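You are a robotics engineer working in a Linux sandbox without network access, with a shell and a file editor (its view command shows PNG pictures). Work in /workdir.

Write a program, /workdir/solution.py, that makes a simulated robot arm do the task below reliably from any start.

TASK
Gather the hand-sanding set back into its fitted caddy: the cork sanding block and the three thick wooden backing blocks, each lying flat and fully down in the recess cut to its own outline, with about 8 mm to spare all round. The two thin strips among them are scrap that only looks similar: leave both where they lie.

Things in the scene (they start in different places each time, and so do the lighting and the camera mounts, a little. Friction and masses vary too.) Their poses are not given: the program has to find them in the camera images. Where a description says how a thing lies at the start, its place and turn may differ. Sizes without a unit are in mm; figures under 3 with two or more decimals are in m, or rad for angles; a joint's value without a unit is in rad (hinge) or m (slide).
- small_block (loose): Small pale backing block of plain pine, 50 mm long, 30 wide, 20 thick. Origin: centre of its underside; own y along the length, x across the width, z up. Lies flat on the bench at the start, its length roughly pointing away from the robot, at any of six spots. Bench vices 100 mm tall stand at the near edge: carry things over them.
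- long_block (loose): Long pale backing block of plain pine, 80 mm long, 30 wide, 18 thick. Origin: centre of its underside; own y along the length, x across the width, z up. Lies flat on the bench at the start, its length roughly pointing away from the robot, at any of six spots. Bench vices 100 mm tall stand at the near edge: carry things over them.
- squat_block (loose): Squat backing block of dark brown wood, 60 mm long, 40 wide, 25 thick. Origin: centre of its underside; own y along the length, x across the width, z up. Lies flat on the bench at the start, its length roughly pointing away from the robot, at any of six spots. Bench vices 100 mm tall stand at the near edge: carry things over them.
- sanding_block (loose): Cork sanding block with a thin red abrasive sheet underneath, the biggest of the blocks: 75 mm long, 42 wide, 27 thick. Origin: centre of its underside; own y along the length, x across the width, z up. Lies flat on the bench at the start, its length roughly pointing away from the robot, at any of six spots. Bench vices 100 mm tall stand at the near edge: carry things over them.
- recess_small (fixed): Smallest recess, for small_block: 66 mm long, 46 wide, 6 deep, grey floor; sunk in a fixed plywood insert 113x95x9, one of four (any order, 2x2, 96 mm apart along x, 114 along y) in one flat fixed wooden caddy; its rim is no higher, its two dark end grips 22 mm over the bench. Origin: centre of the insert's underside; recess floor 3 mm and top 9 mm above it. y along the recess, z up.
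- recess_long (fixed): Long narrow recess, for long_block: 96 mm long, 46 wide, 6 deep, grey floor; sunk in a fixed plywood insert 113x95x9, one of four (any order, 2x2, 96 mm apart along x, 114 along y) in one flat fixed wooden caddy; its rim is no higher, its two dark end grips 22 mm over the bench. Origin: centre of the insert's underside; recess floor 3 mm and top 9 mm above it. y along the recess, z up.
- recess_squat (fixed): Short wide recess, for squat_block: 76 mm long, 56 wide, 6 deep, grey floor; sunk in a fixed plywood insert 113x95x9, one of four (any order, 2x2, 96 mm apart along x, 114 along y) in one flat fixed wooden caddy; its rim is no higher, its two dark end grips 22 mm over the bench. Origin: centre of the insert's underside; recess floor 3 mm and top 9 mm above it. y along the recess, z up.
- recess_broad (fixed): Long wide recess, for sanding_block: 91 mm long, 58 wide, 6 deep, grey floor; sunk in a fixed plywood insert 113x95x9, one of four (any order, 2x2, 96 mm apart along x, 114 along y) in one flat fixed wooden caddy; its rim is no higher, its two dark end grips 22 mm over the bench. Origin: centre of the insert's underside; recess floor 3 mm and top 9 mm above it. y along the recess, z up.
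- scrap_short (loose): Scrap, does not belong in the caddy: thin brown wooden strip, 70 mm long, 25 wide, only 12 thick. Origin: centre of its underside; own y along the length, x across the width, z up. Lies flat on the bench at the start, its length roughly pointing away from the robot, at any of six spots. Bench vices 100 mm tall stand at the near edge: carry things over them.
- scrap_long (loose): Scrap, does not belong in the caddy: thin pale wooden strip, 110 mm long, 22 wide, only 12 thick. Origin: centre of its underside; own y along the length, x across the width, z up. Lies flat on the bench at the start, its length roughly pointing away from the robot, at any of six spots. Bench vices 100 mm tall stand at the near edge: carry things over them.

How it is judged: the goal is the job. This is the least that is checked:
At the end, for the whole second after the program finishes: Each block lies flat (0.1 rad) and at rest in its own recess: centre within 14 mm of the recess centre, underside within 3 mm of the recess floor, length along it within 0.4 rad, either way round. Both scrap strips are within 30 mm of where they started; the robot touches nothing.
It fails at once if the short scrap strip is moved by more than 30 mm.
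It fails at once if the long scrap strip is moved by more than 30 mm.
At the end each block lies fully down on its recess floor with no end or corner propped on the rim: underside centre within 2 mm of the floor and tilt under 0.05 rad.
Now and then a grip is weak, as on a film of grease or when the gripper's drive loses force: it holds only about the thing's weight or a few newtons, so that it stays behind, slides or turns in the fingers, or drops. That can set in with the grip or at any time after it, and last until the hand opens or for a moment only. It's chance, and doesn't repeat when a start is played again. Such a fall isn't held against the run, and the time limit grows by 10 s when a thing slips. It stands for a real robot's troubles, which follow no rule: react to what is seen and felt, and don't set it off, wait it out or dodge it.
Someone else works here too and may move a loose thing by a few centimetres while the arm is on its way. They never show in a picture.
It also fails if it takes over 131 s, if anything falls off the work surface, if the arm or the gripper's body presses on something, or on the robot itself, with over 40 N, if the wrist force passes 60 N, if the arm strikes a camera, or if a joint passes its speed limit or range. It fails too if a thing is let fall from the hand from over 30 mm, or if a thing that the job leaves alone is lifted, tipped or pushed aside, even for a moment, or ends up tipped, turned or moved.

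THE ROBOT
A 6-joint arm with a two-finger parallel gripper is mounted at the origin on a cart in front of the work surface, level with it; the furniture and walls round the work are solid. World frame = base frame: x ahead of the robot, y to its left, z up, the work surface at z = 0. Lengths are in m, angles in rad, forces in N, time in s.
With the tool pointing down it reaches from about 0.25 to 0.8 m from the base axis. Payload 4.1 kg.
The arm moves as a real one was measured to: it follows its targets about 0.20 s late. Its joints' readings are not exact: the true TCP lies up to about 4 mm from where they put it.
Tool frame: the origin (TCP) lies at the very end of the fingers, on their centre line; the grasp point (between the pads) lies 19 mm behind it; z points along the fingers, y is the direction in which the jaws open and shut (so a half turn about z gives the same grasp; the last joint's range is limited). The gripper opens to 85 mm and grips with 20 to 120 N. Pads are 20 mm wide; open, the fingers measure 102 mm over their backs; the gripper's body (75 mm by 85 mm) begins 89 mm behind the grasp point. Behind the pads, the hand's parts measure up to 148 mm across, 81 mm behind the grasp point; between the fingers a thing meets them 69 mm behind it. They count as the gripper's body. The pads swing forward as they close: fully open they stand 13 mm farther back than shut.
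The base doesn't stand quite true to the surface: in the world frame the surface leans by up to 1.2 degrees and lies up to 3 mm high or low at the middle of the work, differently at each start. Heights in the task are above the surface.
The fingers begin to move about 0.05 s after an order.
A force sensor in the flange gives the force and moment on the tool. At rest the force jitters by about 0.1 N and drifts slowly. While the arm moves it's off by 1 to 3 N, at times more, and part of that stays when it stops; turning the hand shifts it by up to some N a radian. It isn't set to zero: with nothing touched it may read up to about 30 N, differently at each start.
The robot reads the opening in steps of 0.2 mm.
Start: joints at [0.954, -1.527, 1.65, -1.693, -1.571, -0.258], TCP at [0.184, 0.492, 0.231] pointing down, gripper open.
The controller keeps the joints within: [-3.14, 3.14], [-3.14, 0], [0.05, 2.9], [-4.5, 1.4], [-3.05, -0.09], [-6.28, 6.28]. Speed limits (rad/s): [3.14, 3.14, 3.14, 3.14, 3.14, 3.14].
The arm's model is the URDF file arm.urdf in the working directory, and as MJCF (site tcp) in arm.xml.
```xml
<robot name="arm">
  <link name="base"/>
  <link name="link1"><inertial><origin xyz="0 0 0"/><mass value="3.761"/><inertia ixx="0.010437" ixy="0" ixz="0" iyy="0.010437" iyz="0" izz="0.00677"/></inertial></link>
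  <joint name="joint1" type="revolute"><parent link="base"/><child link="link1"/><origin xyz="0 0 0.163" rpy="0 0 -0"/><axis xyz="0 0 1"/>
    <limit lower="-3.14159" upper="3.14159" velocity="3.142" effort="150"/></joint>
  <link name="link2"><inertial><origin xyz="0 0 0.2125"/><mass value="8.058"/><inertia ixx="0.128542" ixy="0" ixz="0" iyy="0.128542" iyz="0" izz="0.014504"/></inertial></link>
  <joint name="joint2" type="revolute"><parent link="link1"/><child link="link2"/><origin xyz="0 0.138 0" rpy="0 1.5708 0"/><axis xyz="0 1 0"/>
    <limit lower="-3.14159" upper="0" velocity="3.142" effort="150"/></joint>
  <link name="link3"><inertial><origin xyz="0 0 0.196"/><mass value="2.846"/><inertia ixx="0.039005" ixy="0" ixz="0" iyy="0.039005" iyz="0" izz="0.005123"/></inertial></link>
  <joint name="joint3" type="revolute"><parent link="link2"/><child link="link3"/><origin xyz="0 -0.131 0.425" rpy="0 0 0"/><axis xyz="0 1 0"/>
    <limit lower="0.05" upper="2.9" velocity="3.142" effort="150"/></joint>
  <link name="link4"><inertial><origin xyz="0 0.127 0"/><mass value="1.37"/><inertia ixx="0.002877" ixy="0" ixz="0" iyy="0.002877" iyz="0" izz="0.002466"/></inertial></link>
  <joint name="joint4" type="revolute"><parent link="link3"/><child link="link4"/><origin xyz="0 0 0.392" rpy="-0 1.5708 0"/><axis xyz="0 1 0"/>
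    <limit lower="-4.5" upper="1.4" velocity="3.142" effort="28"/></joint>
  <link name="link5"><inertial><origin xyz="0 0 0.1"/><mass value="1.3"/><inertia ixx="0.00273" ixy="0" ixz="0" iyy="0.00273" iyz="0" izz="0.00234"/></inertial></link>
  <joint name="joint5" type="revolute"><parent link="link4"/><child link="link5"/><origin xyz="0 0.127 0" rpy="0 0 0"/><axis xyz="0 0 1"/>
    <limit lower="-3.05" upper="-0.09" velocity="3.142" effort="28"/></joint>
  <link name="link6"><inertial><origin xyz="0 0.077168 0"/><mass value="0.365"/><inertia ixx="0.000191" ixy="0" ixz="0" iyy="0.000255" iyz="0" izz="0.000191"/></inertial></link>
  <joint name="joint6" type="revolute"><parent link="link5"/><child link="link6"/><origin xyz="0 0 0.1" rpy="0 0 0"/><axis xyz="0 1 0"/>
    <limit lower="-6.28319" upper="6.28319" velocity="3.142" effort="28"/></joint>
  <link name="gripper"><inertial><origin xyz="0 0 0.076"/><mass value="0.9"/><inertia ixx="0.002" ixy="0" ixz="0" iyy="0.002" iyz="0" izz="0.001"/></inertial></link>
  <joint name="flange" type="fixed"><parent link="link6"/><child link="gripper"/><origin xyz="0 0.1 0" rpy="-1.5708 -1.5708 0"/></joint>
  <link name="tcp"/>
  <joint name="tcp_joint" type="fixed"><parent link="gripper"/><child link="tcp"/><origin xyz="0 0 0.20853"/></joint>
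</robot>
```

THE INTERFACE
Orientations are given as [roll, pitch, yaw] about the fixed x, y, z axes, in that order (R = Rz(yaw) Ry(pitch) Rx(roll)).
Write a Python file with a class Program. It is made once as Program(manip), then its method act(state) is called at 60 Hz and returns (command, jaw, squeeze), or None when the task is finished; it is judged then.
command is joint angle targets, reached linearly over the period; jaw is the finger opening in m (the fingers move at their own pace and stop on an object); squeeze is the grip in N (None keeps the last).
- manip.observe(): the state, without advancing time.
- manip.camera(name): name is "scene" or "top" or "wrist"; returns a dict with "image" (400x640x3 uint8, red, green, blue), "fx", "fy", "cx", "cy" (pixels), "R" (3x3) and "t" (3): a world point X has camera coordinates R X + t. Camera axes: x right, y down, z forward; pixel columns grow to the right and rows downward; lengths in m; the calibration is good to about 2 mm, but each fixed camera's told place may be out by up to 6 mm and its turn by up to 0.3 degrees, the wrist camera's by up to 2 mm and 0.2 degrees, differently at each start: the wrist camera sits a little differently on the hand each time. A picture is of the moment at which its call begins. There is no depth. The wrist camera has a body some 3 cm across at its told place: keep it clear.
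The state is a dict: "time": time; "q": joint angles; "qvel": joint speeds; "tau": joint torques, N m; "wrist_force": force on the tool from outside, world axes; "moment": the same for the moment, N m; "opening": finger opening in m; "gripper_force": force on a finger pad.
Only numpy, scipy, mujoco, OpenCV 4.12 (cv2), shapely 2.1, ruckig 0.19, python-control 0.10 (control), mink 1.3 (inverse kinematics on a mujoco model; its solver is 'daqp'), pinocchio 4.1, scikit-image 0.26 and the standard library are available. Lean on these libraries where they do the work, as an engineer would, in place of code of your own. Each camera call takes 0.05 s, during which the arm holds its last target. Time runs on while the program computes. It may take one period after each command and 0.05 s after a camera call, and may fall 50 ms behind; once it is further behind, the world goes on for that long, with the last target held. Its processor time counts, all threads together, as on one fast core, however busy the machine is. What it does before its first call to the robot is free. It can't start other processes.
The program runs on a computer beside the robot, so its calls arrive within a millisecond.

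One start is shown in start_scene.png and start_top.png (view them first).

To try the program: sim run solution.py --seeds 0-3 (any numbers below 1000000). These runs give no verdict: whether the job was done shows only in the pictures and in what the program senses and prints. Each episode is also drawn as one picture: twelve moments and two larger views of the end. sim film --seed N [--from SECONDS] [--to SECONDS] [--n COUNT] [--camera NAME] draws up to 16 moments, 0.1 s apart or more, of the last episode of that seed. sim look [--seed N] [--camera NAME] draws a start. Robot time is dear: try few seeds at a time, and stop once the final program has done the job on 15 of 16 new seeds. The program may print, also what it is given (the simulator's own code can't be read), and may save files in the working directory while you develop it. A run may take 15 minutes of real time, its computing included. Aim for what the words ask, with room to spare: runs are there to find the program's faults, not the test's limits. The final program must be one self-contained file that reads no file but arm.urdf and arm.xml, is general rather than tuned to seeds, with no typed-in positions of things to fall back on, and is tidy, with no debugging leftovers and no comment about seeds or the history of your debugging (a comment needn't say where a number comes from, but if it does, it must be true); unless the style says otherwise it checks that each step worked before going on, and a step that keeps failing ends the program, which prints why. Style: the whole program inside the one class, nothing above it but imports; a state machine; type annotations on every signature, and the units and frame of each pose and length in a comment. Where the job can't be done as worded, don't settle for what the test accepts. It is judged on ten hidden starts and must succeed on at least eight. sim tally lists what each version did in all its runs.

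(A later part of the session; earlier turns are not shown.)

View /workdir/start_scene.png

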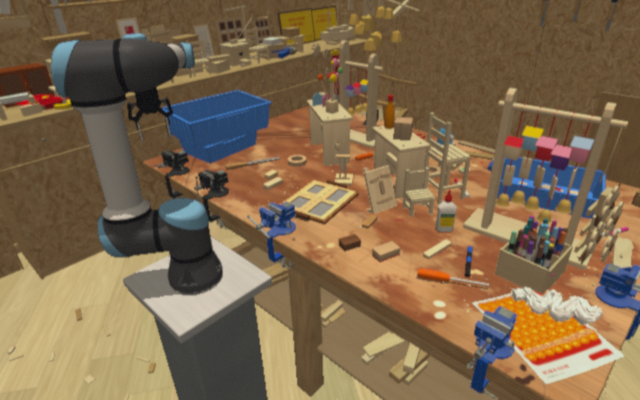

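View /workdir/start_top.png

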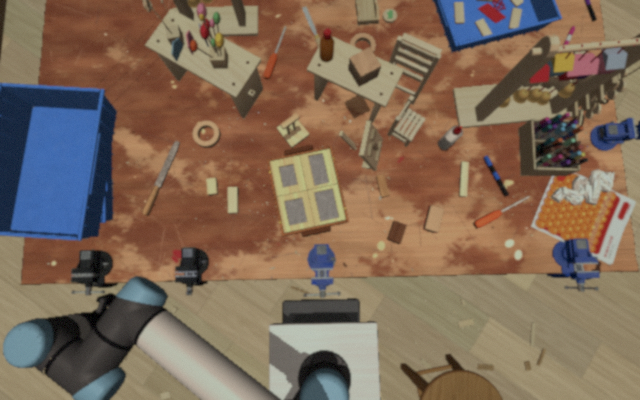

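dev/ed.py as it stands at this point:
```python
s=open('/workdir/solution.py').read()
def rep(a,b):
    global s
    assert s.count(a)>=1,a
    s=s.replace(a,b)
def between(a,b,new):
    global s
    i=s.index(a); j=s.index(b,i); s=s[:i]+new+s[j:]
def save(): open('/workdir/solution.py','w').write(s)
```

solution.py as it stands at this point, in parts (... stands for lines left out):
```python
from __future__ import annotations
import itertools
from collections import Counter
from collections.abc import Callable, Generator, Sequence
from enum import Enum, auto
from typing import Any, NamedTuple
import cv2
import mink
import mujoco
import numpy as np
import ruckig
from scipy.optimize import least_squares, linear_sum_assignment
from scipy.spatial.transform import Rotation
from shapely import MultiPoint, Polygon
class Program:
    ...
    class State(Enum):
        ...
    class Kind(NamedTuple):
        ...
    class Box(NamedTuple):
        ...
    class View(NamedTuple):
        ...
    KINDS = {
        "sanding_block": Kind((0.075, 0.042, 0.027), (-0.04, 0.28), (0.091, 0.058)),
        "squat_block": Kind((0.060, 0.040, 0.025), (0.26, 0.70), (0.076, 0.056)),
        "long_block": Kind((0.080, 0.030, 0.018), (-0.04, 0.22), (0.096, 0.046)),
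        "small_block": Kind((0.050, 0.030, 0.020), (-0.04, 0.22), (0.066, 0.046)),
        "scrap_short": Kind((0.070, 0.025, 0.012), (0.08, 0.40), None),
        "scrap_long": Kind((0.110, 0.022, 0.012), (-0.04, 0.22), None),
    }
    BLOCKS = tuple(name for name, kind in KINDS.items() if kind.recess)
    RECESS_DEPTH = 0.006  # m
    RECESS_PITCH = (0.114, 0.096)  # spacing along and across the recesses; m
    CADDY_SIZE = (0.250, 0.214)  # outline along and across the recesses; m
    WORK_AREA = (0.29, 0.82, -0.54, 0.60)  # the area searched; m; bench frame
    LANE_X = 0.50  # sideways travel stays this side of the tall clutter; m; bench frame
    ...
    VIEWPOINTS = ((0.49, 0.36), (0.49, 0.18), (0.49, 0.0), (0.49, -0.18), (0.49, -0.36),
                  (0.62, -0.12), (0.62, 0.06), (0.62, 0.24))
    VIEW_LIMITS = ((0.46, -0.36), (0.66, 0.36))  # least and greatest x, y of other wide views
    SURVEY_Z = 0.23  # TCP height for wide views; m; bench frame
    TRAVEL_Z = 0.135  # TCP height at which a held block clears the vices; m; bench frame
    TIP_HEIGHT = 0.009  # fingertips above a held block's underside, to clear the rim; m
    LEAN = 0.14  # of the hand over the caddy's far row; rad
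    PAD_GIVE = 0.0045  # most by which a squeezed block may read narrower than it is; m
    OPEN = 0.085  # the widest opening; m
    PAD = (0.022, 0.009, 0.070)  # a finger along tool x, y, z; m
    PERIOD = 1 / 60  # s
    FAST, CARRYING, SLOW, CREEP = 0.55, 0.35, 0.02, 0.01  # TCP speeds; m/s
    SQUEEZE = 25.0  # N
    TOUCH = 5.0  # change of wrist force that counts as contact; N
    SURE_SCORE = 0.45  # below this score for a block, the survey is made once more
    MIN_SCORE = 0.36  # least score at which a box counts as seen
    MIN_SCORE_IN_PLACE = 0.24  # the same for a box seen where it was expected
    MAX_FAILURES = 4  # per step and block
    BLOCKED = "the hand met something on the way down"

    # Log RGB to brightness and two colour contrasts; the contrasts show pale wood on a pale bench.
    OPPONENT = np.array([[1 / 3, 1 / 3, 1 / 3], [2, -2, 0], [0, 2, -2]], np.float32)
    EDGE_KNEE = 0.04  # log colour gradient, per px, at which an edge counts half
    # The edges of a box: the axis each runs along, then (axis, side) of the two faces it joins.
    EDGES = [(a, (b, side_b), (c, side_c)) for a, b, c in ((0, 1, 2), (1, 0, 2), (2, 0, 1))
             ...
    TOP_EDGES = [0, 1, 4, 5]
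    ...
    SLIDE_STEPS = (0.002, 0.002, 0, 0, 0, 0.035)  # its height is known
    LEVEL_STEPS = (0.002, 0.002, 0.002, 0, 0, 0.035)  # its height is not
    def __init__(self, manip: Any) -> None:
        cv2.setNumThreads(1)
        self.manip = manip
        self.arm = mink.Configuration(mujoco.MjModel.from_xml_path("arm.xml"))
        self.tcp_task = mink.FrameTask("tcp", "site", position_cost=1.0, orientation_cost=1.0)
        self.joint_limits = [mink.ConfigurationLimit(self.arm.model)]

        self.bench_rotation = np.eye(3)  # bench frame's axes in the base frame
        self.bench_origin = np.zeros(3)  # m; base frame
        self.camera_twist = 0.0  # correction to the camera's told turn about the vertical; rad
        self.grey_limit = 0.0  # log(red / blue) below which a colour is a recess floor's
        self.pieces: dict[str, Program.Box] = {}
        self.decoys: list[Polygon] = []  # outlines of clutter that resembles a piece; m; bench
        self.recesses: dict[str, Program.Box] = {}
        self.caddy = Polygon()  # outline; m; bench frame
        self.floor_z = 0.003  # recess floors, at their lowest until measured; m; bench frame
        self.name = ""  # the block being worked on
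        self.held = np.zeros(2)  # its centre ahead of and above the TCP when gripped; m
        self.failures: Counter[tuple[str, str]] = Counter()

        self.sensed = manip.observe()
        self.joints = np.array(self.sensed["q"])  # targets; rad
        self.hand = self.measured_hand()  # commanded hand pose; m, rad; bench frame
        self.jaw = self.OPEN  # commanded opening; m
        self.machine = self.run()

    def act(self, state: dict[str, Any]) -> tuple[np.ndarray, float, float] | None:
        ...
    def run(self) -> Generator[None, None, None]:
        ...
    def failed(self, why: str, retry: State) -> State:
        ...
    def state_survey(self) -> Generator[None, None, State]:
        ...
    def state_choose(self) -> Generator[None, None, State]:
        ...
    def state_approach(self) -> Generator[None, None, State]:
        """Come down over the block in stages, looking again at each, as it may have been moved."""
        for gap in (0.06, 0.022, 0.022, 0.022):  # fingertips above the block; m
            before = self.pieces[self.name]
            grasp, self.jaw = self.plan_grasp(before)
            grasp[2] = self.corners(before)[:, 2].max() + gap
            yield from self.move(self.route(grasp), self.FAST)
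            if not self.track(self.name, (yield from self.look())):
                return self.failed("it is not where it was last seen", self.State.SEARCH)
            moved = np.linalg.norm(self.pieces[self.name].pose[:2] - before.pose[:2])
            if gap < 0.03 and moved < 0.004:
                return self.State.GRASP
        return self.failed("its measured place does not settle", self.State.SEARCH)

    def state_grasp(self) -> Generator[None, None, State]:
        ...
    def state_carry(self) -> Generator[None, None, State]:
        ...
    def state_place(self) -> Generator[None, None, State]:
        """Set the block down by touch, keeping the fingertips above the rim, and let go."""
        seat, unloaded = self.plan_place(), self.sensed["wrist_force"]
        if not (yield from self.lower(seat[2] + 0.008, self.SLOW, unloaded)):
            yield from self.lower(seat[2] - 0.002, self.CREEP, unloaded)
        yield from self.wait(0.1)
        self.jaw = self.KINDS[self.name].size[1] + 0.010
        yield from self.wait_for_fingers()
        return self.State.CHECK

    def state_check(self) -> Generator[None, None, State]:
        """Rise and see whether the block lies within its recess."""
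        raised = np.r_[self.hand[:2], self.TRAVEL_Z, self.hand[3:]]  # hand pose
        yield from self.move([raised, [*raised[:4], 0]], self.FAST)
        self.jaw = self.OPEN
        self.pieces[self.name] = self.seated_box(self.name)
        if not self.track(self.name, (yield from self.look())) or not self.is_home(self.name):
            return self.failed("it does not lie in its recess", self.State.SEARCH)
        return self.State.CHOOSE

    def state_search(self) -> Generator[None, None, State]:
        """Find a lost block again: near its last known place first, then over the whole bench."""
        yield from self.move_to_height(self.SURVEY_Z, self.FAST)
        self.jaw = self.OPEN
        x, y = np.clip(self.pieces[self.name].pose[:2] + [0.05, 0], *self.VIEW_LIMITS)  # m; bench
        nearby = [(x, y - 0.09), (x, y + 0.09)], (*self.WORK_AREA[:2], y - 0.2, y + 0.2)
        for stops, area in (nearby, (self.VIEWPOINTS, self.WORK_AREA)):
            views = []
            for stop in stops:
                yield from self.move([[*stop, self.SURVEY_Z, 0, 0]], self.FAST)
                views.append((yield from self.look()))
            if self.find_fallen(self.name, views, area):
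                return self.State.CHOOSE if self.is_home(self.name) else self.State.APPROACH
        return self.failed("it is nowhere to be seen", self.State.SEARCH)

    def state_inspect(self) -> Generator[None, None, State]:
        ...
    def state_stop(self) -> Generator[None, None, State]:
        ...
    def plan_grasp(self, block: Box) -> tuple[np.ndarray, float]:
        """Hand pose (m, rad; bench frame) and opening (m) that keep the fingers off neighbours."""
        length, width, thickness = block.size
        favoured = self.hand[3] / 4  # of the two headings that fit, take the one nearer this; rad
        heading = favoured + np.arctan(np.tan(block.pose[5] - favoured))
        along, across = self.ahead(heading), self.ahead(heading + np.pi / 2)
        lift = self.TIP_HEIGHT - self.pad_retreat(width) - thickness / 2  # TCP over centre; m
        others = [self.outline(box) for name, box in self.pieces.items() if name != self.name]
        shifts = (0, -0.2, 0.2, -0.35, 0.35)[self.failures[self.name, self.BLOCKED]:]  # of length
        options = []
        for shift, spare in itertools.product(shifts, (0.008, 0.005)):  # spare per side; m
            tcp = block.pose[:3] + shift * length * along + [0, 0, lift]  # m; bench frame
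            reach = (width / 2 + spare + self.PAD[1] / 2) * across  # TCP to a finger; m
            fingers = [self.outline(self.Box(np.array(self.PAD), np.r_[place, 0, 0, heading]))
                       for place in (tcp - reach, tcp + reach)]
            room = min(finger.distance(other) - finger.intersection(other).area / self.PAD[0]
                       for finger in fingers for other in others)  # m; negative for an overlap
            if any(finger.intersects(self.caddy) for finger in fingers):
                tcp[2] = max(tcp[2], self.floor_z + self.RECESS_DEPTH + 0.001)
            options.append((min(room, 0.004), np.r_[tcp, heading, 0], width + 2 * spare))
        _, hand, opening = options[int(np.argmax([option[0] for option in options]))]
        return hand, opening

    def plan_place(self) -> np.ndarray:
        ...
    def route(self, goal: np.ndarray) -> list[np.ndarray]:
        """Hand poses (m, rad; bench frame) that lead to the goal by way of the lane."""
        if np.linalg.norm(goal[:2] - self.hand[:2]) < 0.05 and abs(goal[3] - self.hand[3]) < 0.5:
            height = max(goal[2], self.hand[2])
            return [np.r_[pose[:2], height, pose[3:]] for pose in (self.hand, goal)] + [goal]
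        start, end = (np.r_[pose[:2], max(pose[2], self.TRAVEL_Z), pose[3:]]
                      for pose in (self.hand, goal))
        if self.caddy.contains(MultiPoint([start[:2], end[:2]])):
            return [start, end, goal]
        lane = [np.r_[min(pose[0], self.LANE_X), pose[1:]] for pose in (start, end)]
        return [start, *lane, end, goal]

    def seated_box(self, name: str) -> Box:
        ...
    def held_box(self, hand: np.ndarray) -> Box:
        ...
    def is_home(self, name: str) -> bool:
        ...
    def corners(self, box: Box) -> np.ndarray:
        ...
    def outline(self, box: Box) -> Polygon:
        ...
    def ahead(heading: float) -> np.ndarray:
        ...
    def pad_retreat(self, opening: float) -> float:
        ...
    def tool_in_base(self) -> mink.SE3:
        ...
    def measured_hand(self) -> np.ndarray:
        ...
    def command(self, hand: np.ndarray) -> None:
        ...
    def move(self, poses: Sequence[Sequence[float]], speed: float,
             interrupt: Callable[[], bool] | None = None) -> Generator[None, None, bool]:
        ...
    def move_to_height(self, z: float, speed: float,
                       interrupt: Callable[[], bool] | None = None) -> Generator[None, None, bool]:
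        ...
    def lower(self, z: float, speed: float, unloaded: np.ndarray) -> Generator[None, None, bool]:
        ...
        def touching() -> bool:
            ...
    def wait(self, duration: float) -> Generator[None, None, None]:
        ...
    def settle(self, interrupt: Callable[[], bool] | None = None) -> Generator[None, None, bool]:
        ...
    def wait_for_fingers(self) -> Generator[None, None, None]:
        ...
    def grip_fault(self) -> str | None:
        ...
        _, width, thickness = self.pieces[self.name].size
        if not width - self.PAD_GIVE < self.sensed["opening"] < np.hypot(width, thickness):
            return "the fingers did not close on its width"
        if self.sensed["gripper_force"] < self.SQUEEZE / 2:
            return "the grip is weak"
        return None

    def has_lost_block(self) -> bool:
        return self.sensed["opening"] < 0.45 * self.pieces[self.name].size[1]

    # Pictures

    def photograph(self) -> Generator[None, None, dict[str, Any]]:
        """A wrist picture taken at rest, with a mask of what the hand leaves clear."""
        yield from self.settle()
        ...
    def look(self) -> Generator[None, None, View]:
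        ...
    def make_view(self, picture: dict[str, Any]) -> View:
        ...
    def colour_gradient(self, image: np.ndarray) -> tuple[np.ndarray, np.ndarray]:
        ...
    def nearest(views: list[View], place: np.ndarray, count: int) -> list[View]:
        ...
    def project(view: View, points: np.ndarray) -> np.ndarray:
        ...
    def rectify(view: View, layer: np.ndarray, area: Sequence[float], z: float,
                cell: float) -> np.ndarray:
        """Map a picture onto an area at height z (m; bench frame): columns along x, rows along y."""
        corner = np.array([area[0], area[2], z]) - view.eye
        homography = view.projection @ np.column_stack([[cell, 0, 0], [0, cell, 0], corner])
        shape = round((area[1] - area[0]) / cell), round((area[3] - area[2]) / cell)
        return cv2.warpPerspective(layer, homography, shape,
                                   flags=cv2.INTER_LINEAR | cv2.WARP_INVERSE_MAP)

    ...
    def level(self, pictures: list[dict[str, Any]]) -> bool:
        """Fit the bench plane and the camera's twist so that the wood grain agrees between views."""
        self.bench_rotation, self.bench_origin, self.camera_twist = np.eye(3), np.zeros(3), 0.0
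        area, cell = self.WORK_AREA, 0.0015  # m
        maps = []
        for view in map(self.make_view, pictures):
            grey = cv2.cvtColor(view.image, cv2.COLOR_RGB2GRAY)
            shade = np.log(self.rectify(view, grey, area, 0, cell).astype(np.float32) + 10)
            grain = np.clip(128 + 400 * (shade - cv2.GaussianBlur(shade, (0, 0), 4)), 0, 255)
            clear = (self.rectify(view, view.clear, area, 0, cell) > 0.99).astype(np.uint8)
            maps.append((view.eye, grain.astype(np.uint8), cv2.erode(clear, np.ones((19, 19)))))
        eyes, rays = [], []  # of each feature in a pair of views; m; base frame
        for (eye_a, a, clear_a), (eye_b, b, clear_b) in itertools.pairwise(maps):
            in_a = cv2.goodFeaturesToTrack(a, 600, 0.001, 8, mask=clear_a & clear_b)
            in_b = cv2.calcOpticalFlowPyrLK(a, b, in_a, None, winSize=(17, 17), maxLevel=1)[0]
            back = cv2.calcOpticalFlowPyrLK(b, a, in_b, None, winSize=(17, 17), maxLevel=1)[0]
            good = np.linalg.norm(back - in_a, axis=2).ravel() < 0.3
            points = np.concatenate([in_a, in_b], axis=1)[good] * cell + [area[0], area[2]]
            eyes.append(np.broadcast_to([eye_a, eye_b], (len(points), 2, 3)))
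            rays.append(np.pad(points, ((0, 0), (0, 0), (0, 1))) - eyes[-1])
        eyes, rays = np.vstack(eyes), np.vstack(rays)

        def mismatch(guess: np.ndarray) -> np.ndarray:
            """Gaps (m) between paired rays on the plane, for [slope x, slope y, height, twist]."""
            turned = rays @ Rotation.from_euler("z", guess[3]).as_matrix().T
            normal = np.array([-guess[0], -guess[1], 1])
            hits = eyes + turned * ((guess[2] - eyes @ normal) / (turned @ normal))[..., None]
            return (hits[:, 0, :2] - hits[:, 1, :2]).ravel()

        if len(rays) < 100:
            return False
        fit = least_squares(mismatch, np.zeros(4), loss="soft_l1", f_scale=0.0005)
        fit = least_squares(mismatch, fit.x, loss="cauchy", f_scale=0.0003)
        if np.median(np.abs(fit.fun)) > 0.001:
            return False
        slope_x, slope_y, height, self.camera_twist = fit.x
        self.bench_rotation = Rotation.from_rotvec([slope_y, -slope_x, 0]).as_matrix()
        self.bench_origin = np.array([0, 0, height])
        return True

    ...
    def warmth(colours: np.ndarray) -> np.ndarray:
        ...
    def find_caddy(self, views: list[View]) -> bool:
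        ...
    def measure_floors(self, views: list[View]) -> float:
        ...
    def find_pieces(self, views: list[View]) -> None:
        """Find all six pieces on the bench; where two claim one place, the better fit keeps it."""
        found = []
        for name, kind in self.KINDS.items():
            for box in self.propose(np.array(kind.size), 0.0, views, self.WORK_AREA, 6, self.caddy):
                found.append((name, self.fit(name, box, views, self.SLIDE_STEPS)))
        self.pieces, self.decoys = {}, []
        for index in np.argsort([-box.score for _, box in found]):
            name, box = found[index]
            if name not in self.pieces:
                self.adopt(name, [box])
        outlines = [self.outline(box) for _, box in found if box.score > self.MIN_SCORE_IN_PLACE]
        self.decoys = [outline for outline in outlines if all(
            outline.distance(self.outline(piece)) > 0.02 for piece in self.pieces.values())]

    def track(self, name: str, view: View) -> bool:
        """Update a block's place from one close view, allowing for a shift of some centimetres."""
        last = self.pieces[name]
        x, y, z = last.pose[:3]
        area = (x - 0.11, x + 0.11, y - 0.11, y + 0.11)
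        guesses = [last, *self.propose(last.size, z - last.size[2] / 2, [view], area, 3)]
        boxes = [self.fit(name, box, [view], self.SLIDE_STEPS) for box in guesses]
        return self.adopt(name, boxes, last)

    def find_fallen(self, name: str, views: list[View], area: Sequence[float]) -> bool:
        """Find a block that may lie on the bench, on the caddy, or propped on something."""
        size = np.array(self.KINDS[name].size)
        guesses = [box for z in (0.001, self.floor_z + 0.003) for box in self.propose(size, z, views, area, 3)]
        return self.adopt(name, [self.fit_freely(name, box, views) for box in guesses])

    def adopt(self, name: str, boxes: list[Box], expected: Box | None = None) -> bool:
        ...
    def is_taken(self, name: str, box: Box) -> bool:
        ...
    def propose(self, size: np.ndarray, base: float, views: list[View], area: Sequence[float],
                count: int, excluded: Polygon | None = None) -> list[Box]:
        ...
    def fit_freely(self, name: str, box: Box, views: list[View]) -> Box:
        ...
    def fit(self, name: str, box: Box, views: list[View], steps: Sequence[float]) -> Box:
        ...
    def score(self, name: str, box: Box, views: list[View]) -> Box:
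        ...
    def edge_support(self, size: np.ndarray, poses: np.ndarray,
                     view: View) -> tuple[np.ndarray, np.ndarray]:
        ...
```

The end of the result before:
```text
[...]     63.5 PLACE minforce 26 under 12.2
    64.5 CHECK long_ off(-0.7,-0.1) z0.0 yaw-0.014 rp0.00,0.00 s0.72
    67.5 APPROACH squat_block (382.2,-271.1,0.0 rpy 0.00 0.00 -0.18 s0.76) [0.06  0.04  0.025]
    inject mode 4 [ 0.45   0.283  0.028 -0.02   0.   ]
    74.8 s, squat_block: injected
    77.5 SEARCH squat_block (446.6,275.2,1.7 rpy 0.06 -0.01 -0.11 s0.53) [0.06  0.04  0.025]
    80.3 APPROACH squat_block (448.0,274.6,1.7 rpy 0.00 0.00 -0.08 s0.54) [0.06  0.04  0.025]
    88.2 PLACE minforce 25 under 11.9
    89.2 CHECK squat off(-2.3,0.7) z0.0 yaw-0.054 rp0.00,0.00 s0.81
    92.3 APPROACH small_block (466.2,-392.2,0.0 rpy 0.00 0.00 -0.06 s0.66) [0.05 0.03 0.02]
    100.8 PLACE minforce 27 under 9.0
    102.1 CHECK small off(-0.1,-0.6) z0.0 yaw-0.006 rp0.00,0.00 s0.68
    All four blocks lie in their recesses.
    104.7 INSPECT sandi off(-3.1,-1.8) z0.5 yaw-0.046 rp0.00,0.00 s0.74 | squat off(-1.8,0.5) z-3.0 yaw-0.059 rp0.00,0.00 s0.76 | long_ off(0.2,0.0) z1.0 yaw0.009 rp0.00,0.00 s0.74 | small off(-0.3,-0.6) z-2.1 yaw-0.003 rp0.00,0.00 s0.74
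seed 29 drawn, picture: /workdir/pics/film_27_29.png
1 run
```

```bash
cd /workdir/dev; python - <<'E'
from ed import *
between("        if np.linalg.norm(goal[:2] - self.hand[:2]) < 0.05","        start, end = (np.r_","")
rep("that lead to the goal by way of the lane.","that lead up, along the lane and down to the goal.")
between("        for gap in (0.06","            if not self.track",'''        for stage, gap in enumerate((0.06, 0.022, 0.022, 0.022)):  # TCP above the block; m
            before = self.pieces[self.name]
            goal, self.jaw = self.plan_grasp(before)
            goal[2] = self.corners(before)[:, 2].max() + gap
            across = np.r_[goal[:2], self.hand[2], goal[3:]]  # hand pose
            yield from self.move([across, goal] if stage else self.route(goal), self.FAST)
''')
rep("if gap < 0.03 and moved < 0.004:","if stage and moved < 0.004:")
rep("before.pose[:2])\n","before.pose[:2])  # m\n")
rep('"""Map a picture onto an area at height z (m; bench frame): columns along x, rows along y."""','"""Map a picture onto an area at height z (m; bench frame); columns are x, rows y."""')
rep('"""Fit the bench plane and the camera\'s twist so that the wood grain agrees between views."""','"""Fit the bench plane and the camera\'s twist so that the views agree on the wood grain."""')
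rep("        guesses = [box for z in (0.001, self.floor_z + 0.003) for box in self.propose(size, z, views, area, 3)]\n",
"""        bases = (0.001, self.floor_z + self.RECESS_DEPTH / 2)  # heights; m; bench frame
        guesses = [box for z in bases for box in self.propose(size, z, views, area, 3)]
""")
rep("# outlines of clutter that resembles a piece; m; bench\n","# outlines of look-alike clutter; m; bench frame\n")
rep("""        x, y = np.clip(self.pieces[self.name].pose[:2] + [0.05, 0], *self.VIEW_LIMITS)  # m; bench
""","""        last = self.pieces[self.name].pose
        x, y = np.clip([last[0] + 0.05, last[1]], *self.VIEW_LIMITS)  # m; bench frame
""")
rep("        x, y, z = last.pose[:3]\n","        x, y, z = last.pose[:3]  # m; bench frame\n")
rep("        seat, unloaded = self.plan_place(), self.sensed[\"wrist_force\"]\n","        seat, unloaded = self.plan_place(), self.sensed[\"wrist_force\"]  # hand pose; N\n")
rep("        length, width, thickness = block.size\n","        length, width, thickness = block.size  # m\n")
rep("    def has_lost_block(self) -> bool:\n",'    def has_lost_block(self) -> bool:\n        """Whether the fingers have closed further than the block allows in any posture."""\n')
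rep("\"\"\"Find all six pieces on the bench; where two claim one place, the better fit keeps it.\"\"\"","\"\"\"Find the six pieces, best fits first, and note the clutter that resembles them.\"\"\"")
rep("        self.failures: Counter[tuple[str, str]] = Counter()","        self.failures: Counter[tuple[str, str]] = Counter()  # by block and reason")
rep("    MAX_FAILURES = 4  # per step and block","    MAX_FAILURES = 4  # per block and reason")
save()
E
cd ..; awk 'length>100' solution.py; sed -n '482,$p' solution.py; sim run solution.py --seeds 100-107
```

```text
        yield from self.wait(0.15)
        for _ in range(20):
            before = self.sensed["opening"]
            yield from self.wait(0.1)
            if abs(self.sensed["opening"] - before) < 0.0003:
                return

    def grip_fault(self) -> str | None:
        """What is wrong with the grip, if anything. A leaning block is up to its diagonal wide."""
        _, width, thickness = self.pieces[self.name].size
        if not width - self.PAD_GIVE < self.sensed["opening"] < np.hypot(width, thickness):
            return "the fingers did not close on its width"
        if self.sensed["gripper_force"] < self.SQUEEZE / 2:
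            return "the grip is weak"
        return None

    def has_lost_block(self) -> bool:
        """Whether the fingers have closed further than the block allows in any posture."""
        return self.sensed["opening"] < 0.45 * self.pieces[self.name].size[1]

    # Pictures

    def photograph(self) -> Generator[None, None, dict[str, Any]]:
        """A wrist picture taken at rest, with a mask of what the hand leaves clear."""
        yield from self.settle()
        picture = dict(self.manip.camera("wrist"))
        picture["K"] = np.array([[picture["fx"], 0, picture["cx"]],
                                 [0, picture["fy"], picture["cy"]], [0, 0, 1]])
        image = picture["image"]
        black = ((image.max(axis=2) < 26) & (np.ptp(image, axis=2) < 12)).astype(np.uint8)
        labels = cv2.connectedComponents(black)[1]
        hidden = np.isin(labels, labels[-1][black[-1] > 0]).astype(np.uint8)
        tool, opening = self.tool_in_base(), self.sensed["opening"]
        for side in (-1, 1):
            centre = [0, side * (opening + self.PAD[1]) / 2,
                      -self.pad_retreat(opening) - self.PAD[2] / 2]  # m; tool frame
            pad = self.corners(self.Box(np.array(self.PAD), np.r_[centre, 0, 0, 0]))
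            pad = pad @ tool.rotation().as_matrix().T + tool.translation()  # m; base frame
            rays = (pad @ picture["R"].T + picture["t"]) @ picture["K"].T
            pixels = np.round(rays[:, :2] / rays[:, 2:]).astype(np.int32)
            cv2.fillConvexPoly(hidden, cv2.convexHull(pixels), 1)
        picture["clear"] = 1 - cv2.dilate(hidden, np.ones((7, 7), np.uint8)).astype(np.float32)
        return picture

    def look(self) -> Generator[None, None, View]:
        return self.make_view((yield from self.photograph()))

    def make_view(self, picture: dict[str, Any]) -> View:
        twist = Rotation.from_euler("z", self.camera_twist).as_matrix()
        projection = picture["K"] @ picture["R"] @ twist.T @ self.bench_rotation
        eye = (-picture["R"].T @ picture["t"] - self.bench_origin) @ self.bench_rotation
        return self.View(picture["image"], projection, eye, picture["clear"],
                         self.colour_gradient(picture["image"]))

    def colour_gradient(self, image: np.ndarray) -> tuple[np.ndarray, np.ndarray]:
        """Gradient of log colour, which is much the same in light and in shade."""
        smooth = cv2.GaussianBlur(image.astype(np.float32), (0, 0), 0.7)
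        colour = cv2.transform(np.log(smooth + 12), self.OPPONENT)
        return cv2.Sobel(colour, -1, 1, 0, scale=1 / 8), cv2.Sobel(colour, -1, 0, 1, scale=1 / 8)

    @staticmethod
    def nearest(views: list[View], place: np.ndarray, count: int) -> list[View]:
        """The views taken nearest to a place (x, y; m; bench frame)."""
        ranges = [np.linalg.norm(view.eye[:2] - place) for view in views]
        return [views[index] for index in np.argsort(ranges)[:count]]

    @staticmethod
    def project(view: View, points: np.ndarray) -> np.ndarray:
        """Pixels of points (m; bench frame)."""
        rays = (points - view.eye) @ view.projection.T
        return (rays[..., :2] / rays[..., 2:]).astype(np.float32)

    @staticmethod
    def rectify(view: View, layer: np.ndarray, area: Sequence[float], z: float,
                cell: float) -> np.ndarray:
        """Map a picture onto an area at height z (m; bench frame); columns are x, rows y."""
        corner = np.array([area[0], area[2], z]) - view.eye
        homography = view.projection @ np.column_stack([[cell, 0, 0], [0, cell, 0], corner])
        shape = round((area[1] - area[0]) / cell), round((area[3] - area[2]) / cell)
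        return cv2.warpPerspective(layer, homography, shape,
                                   flags=cv2.INTER_LINEAR | cv2.WARP_INVERSE_MAP)

    # Bench and caddy

    def level(self, pictures: list[dict[str, Any]]) -> bool:
        """Fit the bench plane and the camera's twist so that the views agree on the wood grain."""
        self.bench_rotation, self.bench_origin, self.camera_twist = np.eye(3), np.zeros(3), 0.0
        area, cell = self.WORK_AREA, 0.0015  # m
        maps = []
        for view in map(self.make_view, pictures):
            grey = cv2.cvtColor(view.image, cv2.COLOR_RGB2GRAY)
            shade = np.log(self.rectify(view, grey, area, 0, cell).astype(np.float32) + 10)
            grain = np.clip(128 + 400 * (shade - cv2.GaussianBlur(shade, (0, 0), 4)), 0, 255)
            clear = (self.rectify(view, view.clear, area, 0, cell) > 0.99).astype(np.uint8)
            maps.append((view.eye, grain.astype(np.uint8), cv2.erode(clear, np.ones((19, 19)))))
        eyes, rays = [], []  # of each feature in a pair of views; m; base frame
        for (eye_a, a, clear_a), (eye_b, b, clear_b) in itertools.pairwise(maps):
            in_a = cv2.goodFeaturesToTrack(a, 600, 0.001, 8, mask=clear_a & clear_b)
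            in_b = cv2.calcOpticalFlowPyrLK(a, b, in_a, None, winSize=(17, 17), maxLevel=1)[0]
            back = cv2.calcOpticalFlowPyrLK(b, a, in_b, None, winSize=(17, 17), maxLevel=1)[0]
            good = np.linalg.norm(back - in_a, axis=2).ravel() < 0.3
            points = np.concatenate([in_a, in_b], axis=1)[good] * cell + [area[0], area[2]]
            eyes.append(np.broadcast_to([eye_a, eye_b], (len(points), 2, 3)))
            rays.append(np.pad(points, ((0, 0), (0, 0), (0, 1))) - eyes[-1])
        eyes, rays = np.vstack(eyes), np.vstack(rays)

        def mismatch(guess: np.ndarray) -> np.ndarray:
            """Gaps (m) between paired rays on the plane, for [slope x, slope y, height, twist]."""
            turned = rays @ Rotation.from_euler("z", guess[3]).as_matrix().T
            normal = np.array([-guess[0], -guess[1], 1])
            hits = eyes + turned * ((guess[2] - eyes @ normal) / (turned @ normal))[..., None]
            return (hits[:, 0, :2] - hits[:, 1, :2]).ravel()

        if len(rays) < 100:
            return False
        fit = least_squares(mismatch, np.zeros(4), loss="soft_l1", f_scale=0.0005)
        fit = least_squares(mismatch, fit.x, loss="cauchy", f_scale=0.0003)
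        if np.median(np.abs(fit.fun)) > 0.001:
            return False
        slope_x, slope_y, height, self.camera_twist = fit.x
        self.bench_rotation = Rotation.from_rotvec([slope_y, -slope_x, 0]).as_matrix()
        self.bench_origin = np.array([0, 0, height])
        return True

    @staticmethod
    def warmth(colours: np.ndarray) -> np.ndarray:
        """log(red / blue): low on grey. Overexposed colours, which are wood, get 1."""
        red, blue = colours[..., 0].astype(np.float32), colours[..., 2].astype(np.float32)
        return np.where(colours[..., 1] > 240, np.float32(1), np.log((red + 12) / (blue + 12)))

    def find_caddy(self, views: list[View]) -> bool:
        """Find the four grey floors, tell them apart by size, and fit the 2x2 layout to them."""
        area, cell = self.WORK_AREA, 0.001  # m
        z = self.floor_z + self.RECESS_DEPTH / 2  # here what shows of a floor is centred on it
        warmth = [self.warmth(self.rectify(view, view.image, area, z, cell)) for view in views]
        weights = [self.rectify(view, view.clear, area, z, cell) for view in views]
        rows = area[2] + cell * np.arange(len(weights[0]))[:, None]  # y; m; bench frame
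        for view, weight in zip(views, weights):
            weight *= np.exp(-((rows - view.eye[1]) / 0.2) ** 2)
        sizes = np.array([self.KINDS[name].recess for name in self.BLOCKS])
        best = 0.012  # largest misfit accepted; m
        self.recesses = {}
        for limit in (0.10, 0.15, 0.20, 0.26, 0.33):
            votes = sum(np.where(w < limit, weight, -weight) for w, weight in zip(warmth, weights))
            grey = cv2.morphologyEx((votes > 0).astype(np.uint8), cv2.MORPH_OPEN, np.ones((5, 5)))
            floors = []
            for contour in cv2.findContours(grey, cv2.RETR_LIST, cv2.CHAIN_APPROX_SIMPLE)[0]:
                _, sides, angle = cv2.minAreaRect(contour)
                moments = cv2.moments(contour)
                if moments["m00"] > max(0.8 * np.prod(sides), 0.002 / cell ** 2):
                    centre = np.array([moments["m10"], moments["m01"]]) / moments["m00"] * cell
                    yaw = np.radians(angle + 90 * (sides[0] < sides[1]))
                    floors.append([*(centre + area[::2]), *np.sort(sides)[::-1] * cell, yaw])
            if len(floors) < 4:
                continue
            floors = np.array(floors)  # x, y (m; bench frame), length, width (m), yaw (rad)
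            errors = np.linalg.norm(sizes[:, None] - floors[None, :, 2:4], axis=2)
            matches = linear_sum_assignment(errors)
            floors = floors[matches[1]]
            middle = floors[:, :2].mean(axis=0)
            seen = (floors[:, :2] - middle) @ [1, 1j]
            rough = np.exp(0.5j * np.angle(np.exp(2j * floors[:, 4]).sum()))
            slots = (np.sign((seen / rough).real) * self.RECESS_PITCH[0]
                     + np.sign((seen / rough).imag) * self.RECESS_PITCH[1] * 1j) / 2
            yaw = np.angle(np.vdot(slots, seen))
            places = slots * np.exp(1j * yaw)
            misfit = errors[matches].max() + np.abs(places - seen).max()
            if misfit < best:
                best = misfit
                on_floor = [w[(grey > 0) & (weight > 0.5)] for w, weight in zip(warmth, weights)]
                self.grey_limit = np.median(np.concatenate(on_floor)) + 0.08
                self.caddy = self.outline(
                    self.Box(np.r_[self.CADDY_SIZE, 0], np.r_[middle, 0, 0, 0, yaw]))
                self.recesses = {
                    name: self.Box(np.r_[size, self.RECESS_DEPTH],
                                   np.r_[middle + [place.real, place.imag], z, 0, 0, yaw])
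                    for name, size, place in zip(self.BLOCKS, sizes, places)}
        return bool(self.recesses)

    def measure_floors(self, views: list[View]) -> float:
        """Height of the recess floors (m; bench frame): where the views' grey patches coincide."""
        x_min, y_min, x_max, y_max = self.caddy.bounds
        area, cell = (x_min, x_max, y_min, y_max), 0.001  # m; bench frame
        views = self.nearest(views, np.array(self.caddy.centroid.coords[0]), 4)
        layers = [np.dstack([(self.warmth(view.image) < self.grey_limit) * view.clear, view.clear])
                  for view in views]
        heights, gaps = np.arange(0.003, 0.025, 0.0005), []
        for z in heights:
            maps = [cv2.GaussianBlur(self.rectify(view, layer, area, z, cell), (0, 0), 3)
                    for view, layer in zip(views, layers)]
            gaps.append(sum(np.mean((a - b)[..., 0][np.minimum(a, b)[..., 1] > 0.99] ** 2)
                            for a, b in itertools.combinations(maps, 2)))
        return heights[np.argmin(gaps)] - self.RECESS_DEPTH / 2

    # Blocks and strips

    def find_pieces(self, views: list[View]) -> None:
        """Find the six pieces, best fits first, and note the clutter that resembles them."""
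        found = []
        for name, kind in self.KINDS.items():
            for box in self.propose(np.array(kind.size), 0.0, views, self.WORK_AREA, 6, self.caddy):
                found.append((name, self.fit(name, box, views, self.SLIDE_STEPS)))
        self.pieces, self.decoys = {}, []
        for index in np.argsort([-box.score for _, box in found]):
            name, box = found[index]
            if name not in self.pieces:
                self.adopt(name, [box])
        outlines = [self.outline(box) for _, box in found if box.score > self.MIN_SCORE_IN_PLACE]
        self.decoys = [outline for outline in outlines if all(
            outline.distance(self.outline(piece)) > 0.02 for piece in self.pieces.values())]

    def track(self, name: str, view: View) -> bool:
        """Update a block's place from one close view, allowing for a shift of some centimetres."""
        last = self.pieces[name]
        x, y, z = last.pose[:3]  # m; bench frame
        area = (x - 0.11, x + 0.11, y - 0.11, y + 0.11)
        guesses = [last, *self.propose(last.size, z - last.size[2] / 2, [view], area, 3)]
        boxes = [self.fit(name, box, [view], self.SLIDE_STEPS) for box in guesses]
        return self.adopt(name, boxes, last)

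    def find_fallen(self, name: str, views: list[View], area: Sequence[float]) -> bool:
        """Find a block that may lie on the bench, on the caddy, or propped on something."""
        size = np.array(self.KINDS[name].size)
        bases = (0.001, self.floor_z + self.RECESS_DEPTH / 2)  # heights; m; bench frame
        guesses = [box for z in bases for box in self.propose(size, z, views, area, 3)]
        return self.adopt(name, [self.fit_freely(name, box, views) for box in guesses])

    def adopt(self, name: str, boxes: list[Box], expected: Box | None = None) -> bool:
        """Take the best box that is not something else as this piece, if it is good enough."""
        boxes = [box for box in boxes if not self.is_taken(name, box)]
        if not boxes:
            return False
        best = boxes[int(np.argmax([box.score for box in boxes]))]
        in_place = expected is not None and np.linalg.norm((best.pose - expected.pose)[:2]) < 0.005
        if best.score < (self.MIN_SCORE_IN_PLACE if in_place else self.MIN_SCORE):
            return False
        self.pieces[name] = best
        return True

    def is_taken(self, name: str, box: Box) -> bool:
        """Whether the box is just another piece, or known clutter, seen again."""
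        outline = self.outline(box)
        others = [self.outline(other) for key, other in self.pieces.items() if key != name]
        return any(outline.intersection(other).area > 0.6 * min(outline.area, other.area)
                   for other in others + self.decoys)

    def propose(self, size: np.ndarray, base: float, views: list[View], area: Sequence[float],
                count: int, excluded: Polygon | None = None) -> list[Box]:
        """Likeliest places in an area for a level box standing at height base (m; bench frame).

        The views' edges are pooled at the height of the box's top, where its outline adds up
        and the arm's moving shadow does not, and are then matched with turned rectangles.
        """
        cell, z = 0.002, base + size[2]  # m
        field, cover = 0, 0
        for view in views:
            gx, gy = self.colour_gradient(self.rectify(view, view.image, area, z, cell))
            xx, yy, xy = (np.einsum("ijk,ijk->ij", a, b) for a, b in ((gx, gx), (gy, gy), (gx, gy)))
            clear = cv2.erode(self.rectify(view, view.clear, area, z, cell), np.ones((5, 5)))
            strength = np.sqrt(xx + yy) + 1e-6
            scale = clear / (strength * (strength + self.EDGE_KNEE))
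            field, cover = field + np.dstack([xx - yy, 2 * xy]) * scale[..., None], cover + clear
        field /= np.maximum(cover, min(2, len(views)))[..., None]

        reach = int(np.hypot(*size[:2]) / 2 / cell) + 3
        xs, ys = np.meshgrid(*[np.arange(-reach, reach + 1) * cell] * 2)
        yaws, matches = np.radians(np.arange(-90, 90, 6)), []
        for yaw in yaws:
            along = np.abs(xs * np.cos(yaw) + ys * np.sin(yaw)) - size[0] / 2
            across = np.abs(ys * np.cos(yaw) - xs * np.sin(yaw)) - size[1] / 2
            ends = np.exp(-(along / cell) ** 2) * (across < 0)
            sides = np.exp(-(across / cell) ** 2) * (along < 0)
            template = 0.4 * ends / ends.sum() - 0.6 * sides / sides.sum()
            aligned = field @ np.array([np.cos(2 * yaw), np.sin(2 * yaw)], np.float32)
            matches.append(cv2.filter2D(aligned, -1, template, borderType=cv2.BORDER_CONSTANT))
        matches = np.array(matches)
        best = matches.max(axis=0)
        if excluded:
            ring = (np.array(excluded.exterior.coords) - area[::2]) / cell
            cv2.fillConvexPoly(best, ring.astype(np.int32), -1)
        boxes = []
        for _ in range(count):
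            column, row = cv2.minMaxLoc(best)[3]
            cv2.circle(best, (column, row), 6, -1, cv2.FILLED)
            boxes.append(self.Box(size, np.array([
                area[0] + column * cell, area[2] + row * cell, base + size[2] / 2,
                0, 0, yaws[matches[:, row, column].argmax()]])))
        return boxes

    def fit_freely(self, name: str, box: Box, views: list[View]) -> Box:
        """Fit all six freedoms of a box; a lean is kept only if it clearly fits better."""
        level = self.fit(name, box, views, self.LEVEL_STEPS)
        leaning = self.fit(name, level, views, (0, 0, 0.0015, 0.1, 0.06, 0))
        leaning = self.fit(name, leaning, views, (0.001, 0.001, 0.001, 0, 0.03, 0))
        best = leaning if leaning.score > level.score + 0.04 else level
        best.pose[2] = max(best.pose[2], best.size[2] / 2)
        return best

    def fit(self, name: str, box: Box, views: list[View], steps: Sequence[float]) -> Box:
        """Shift a box onto the edges in the nearest views, and score it by edges and colour.

        steps gives the first search step for each part of the box pose (m, rad), 0 to hold it.
        """
        views = self.nearest(views, box.pose[:2], 4)
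        offsets = np.array(list(itertools.product(*[(0, -s, s) if s else (0,) for s in steps])))
        pose = box.pose
        for shrink in 0.65 ** np.arange(6):
            poses = pose + offsets * shrink
            support = sum(self.edge_support(box.size, poses, view)[0] for view in views)
            pose = poses[support.sum(axis=1).argmax()]
        return self.score(name, self.Box(box.size, pose), views)

    def score(self, name: str, box: Box, views: list[View]) -> Box:
        """Rate a box by all its edges, by its weakest top edge, and by its top's colour."""
        results = [self.edge_support(box.size, box.pose[None], view) for view in views]
        support, weight = sum(r[0][0] for r in results), sum(r[1] for r in results) + 1e-9
        score = (support.sum() / weight.sum() + (support / weight)[self.TOP_EDGES].min()) / 2

        grid = np.array(list(itertools.product(np.linspace(-0.4, 0.4, 7), (-0.3, 0, 0.3), [0.5])))
        top = Rotation.from_euler("xyz", box.pose[3:]).apply(grid * box.size) + box.pose[:3]
        colours = []
        for view in views:
            pixels = self.project(view, top)[None]
            clear = cv2.remap(view.clear, pixels, None, cv2.INTER_LINEAR) > 0.99
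            colours.extend(cv2.remap(view.image, pixels, None, cv2.INTER_LINEAR)[clear])
        if not colours:
            return box._replace(score=0.0)
        colours = np.array(colours, float) + 1
        redness = np.median(np.log(colours[:, 0] / colours[:, 1]))
        score -= 2 * abs(redness - np.clip(redness, *self.KINDS[name].redness))
        score -= 0.3 * np.mean(self.warmth(colours) < self.grey_limit)
        return box._replace(score=float(score))

    def edge_support(self, size: np.ndarray, poses: np.ndarray,
                     view: View) -> tuple[np.ndarray, np.ndarray]:
        """For nearby box poses (m, rad; bench frame): how strongly a view shows each edge.

        Returns the weighted strengths by pose and edge, and the weights, 0 for hidden edges.
        """
        rotations = Rotation.from_euler("xyz", poses[:, 3:]).as_matrix()
        eye = (view.eye - poses[0, :3]) @ rotations[0]  # m; box frame
        points, weights = np.zeros((12, 12, 3)), np.zeros((12, 1))
        for edge, (a, (b, side_b), (c, side_c)) in enumerate(self.EDGES):
            points[edge, :, a] = np.linspace(-0.88, 0.88, 12)
            points[edge, :, b], points[edge, :, c] = side_b, side_c
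            if side_b * eye[b] > size[b] / 2 or side_c * eye[c] > size[c] / 2:
                weights[edge] = np.sqrt(size[a]) * (1 if edge in self.TOP_EDGES else 0.4)
        points = (points * size / 2).reshape(-1, 3) @ rotations.transpose(0, 2, 1)
        pixels = self.project(view, points + poses[:, None, :3])
        clear = cv2.remap(view.clear, pixels[:1], None, cv2.INTER_LINEAR)
        weights = weights * clear.reshape(12, 3, 4).min(axis=2)  # each edge in three stretches
        gx, gy = (cv2.remap(layer, pixels, None, cv2.INTER_LINEAR).reshape(-1, 12, 3, 4, 3).mean(3)
                  for layer in view.gradient)
        run = pixels[:, 11::12] - pixels[:, ::12]
        run /= np.linalg.norm(run, axis=2, keepdims=True) + 1e-6
        dx, dy = run[..., 0, None, None], run[..., 1, None, None]
        across = np.linalg.norm(gy * dx - gx * dy, axis=3)
        along = np.linalg.norm(gx * dx + gy * dy, axis=3)
        strength = np.maximum(across - along, 0) / (across + self.EDGE_KNEE)
        return (strength * weights).sum(axis=2), weights.sum(axis=1)
seed 100: ran (68.93 s, 3.14 s of it while the program computed)
  peaks (forces smoothed over 0.04 s; joint_speed as a share of its limit): {'wrist_N': 16.95, 'joint_speed': 0.56}
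  printed:
    All four blocks lie in their recesses.
seed 101: ran (78.36 s, 3.51 s of it while the program computed)
  peaks (forces smoothed over 0.04 s; joint_speed as a share of its limit): {'wrist_N': 13.14, 'joint_speed': 0.45}
  printed:
    44.7 s, sanding_block: it slipped out of the fingers
    All four blocks lie in their recesses.
seed 102: ran (69.6 s, 2.97 s of it while the program computed)
  peaks (forces smoothed over 0.04 s; joint_speed as a share of its limit): {'wrist_N': 11.56, 'joint_speed': 0.45}; upsets: ['small_block was moved 26 mm at 40.2 s']
  printed:
    All four blocks lie in their recesses.
seed 103: ran (80.27 s, 6.15 s of it while the program computed)
  peaks (forces smoothed over 0.04 s; joint_speed as a share of its limit): {'wrist_N': 12.43, 'joint_speed': 0.59}; upsets: ['small_block was moved 18 mm at 5.4 s']
  printed:
    10.8 s, survey: sanding_block not found
    All four blocks lie in their recesses.
seed 104: ran (69.64 s, 3.02 s of it while the program computed)
  peaks (forces smoothed over 0.04 s; joint_speed as a share of its limit): {'wrist_N': 16.91, 'joint_speed': 0.51}
  printed:
    All four blocks lie in their recesses.
seed 105: ran (69.53 s, 3.2 s of it while the program computed)
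  peaks (forces smoothed over 0.04 s; joint_speed as a share of its limit): {'wrist_N': 11.56, 'joint_speed': 0.47}; upsets: ['small_block was moved 29 mm at 27.7 s']
  printed:
    All four blocks lie in their recesses.
seed 106: ran (79.41 s, 3.61 s of it while the program computed)
  peaks (forces smoothed over 0.04 s; joint_speed as a share of its limit): {'wrist_N': 9.53, 'joint_speed': 0.45}
  printed:
    32.3 s, squat_block: it slipped out of the fingers
    All four blocks lie in their recesses.
seed 107: ran (69.33 s, 3.02 s of it while the program computed)
  peaks (forces smoothed over 0.04 s; joint_speed as a share of its limit): {'wrist_N': 10.17, 'joint_speed': 0.47}
  printed:
    All four blocks lie in their recesses.
seed 100 drawn, picture: /workdir/pics/film_35_100.png
seed 101 drawn, picture: /workdir/pics/film_35_101.png
seed 102 drawn, picture: /workdir/pics/film_35_102.png
seed 103 drawn, picture: /workdir/pics/film_35_103.png
seed 104 drawn, picture: /workdir/pics/film_35_104.png
seed 105 drawn, picture: /workdir/pics/film_35_105.png
seed 106 drawn, picture: /workdir/pics/film_35_106.png
seed 107 drawn, picture: /workdir/pics/film_35_107.png
8 run
```

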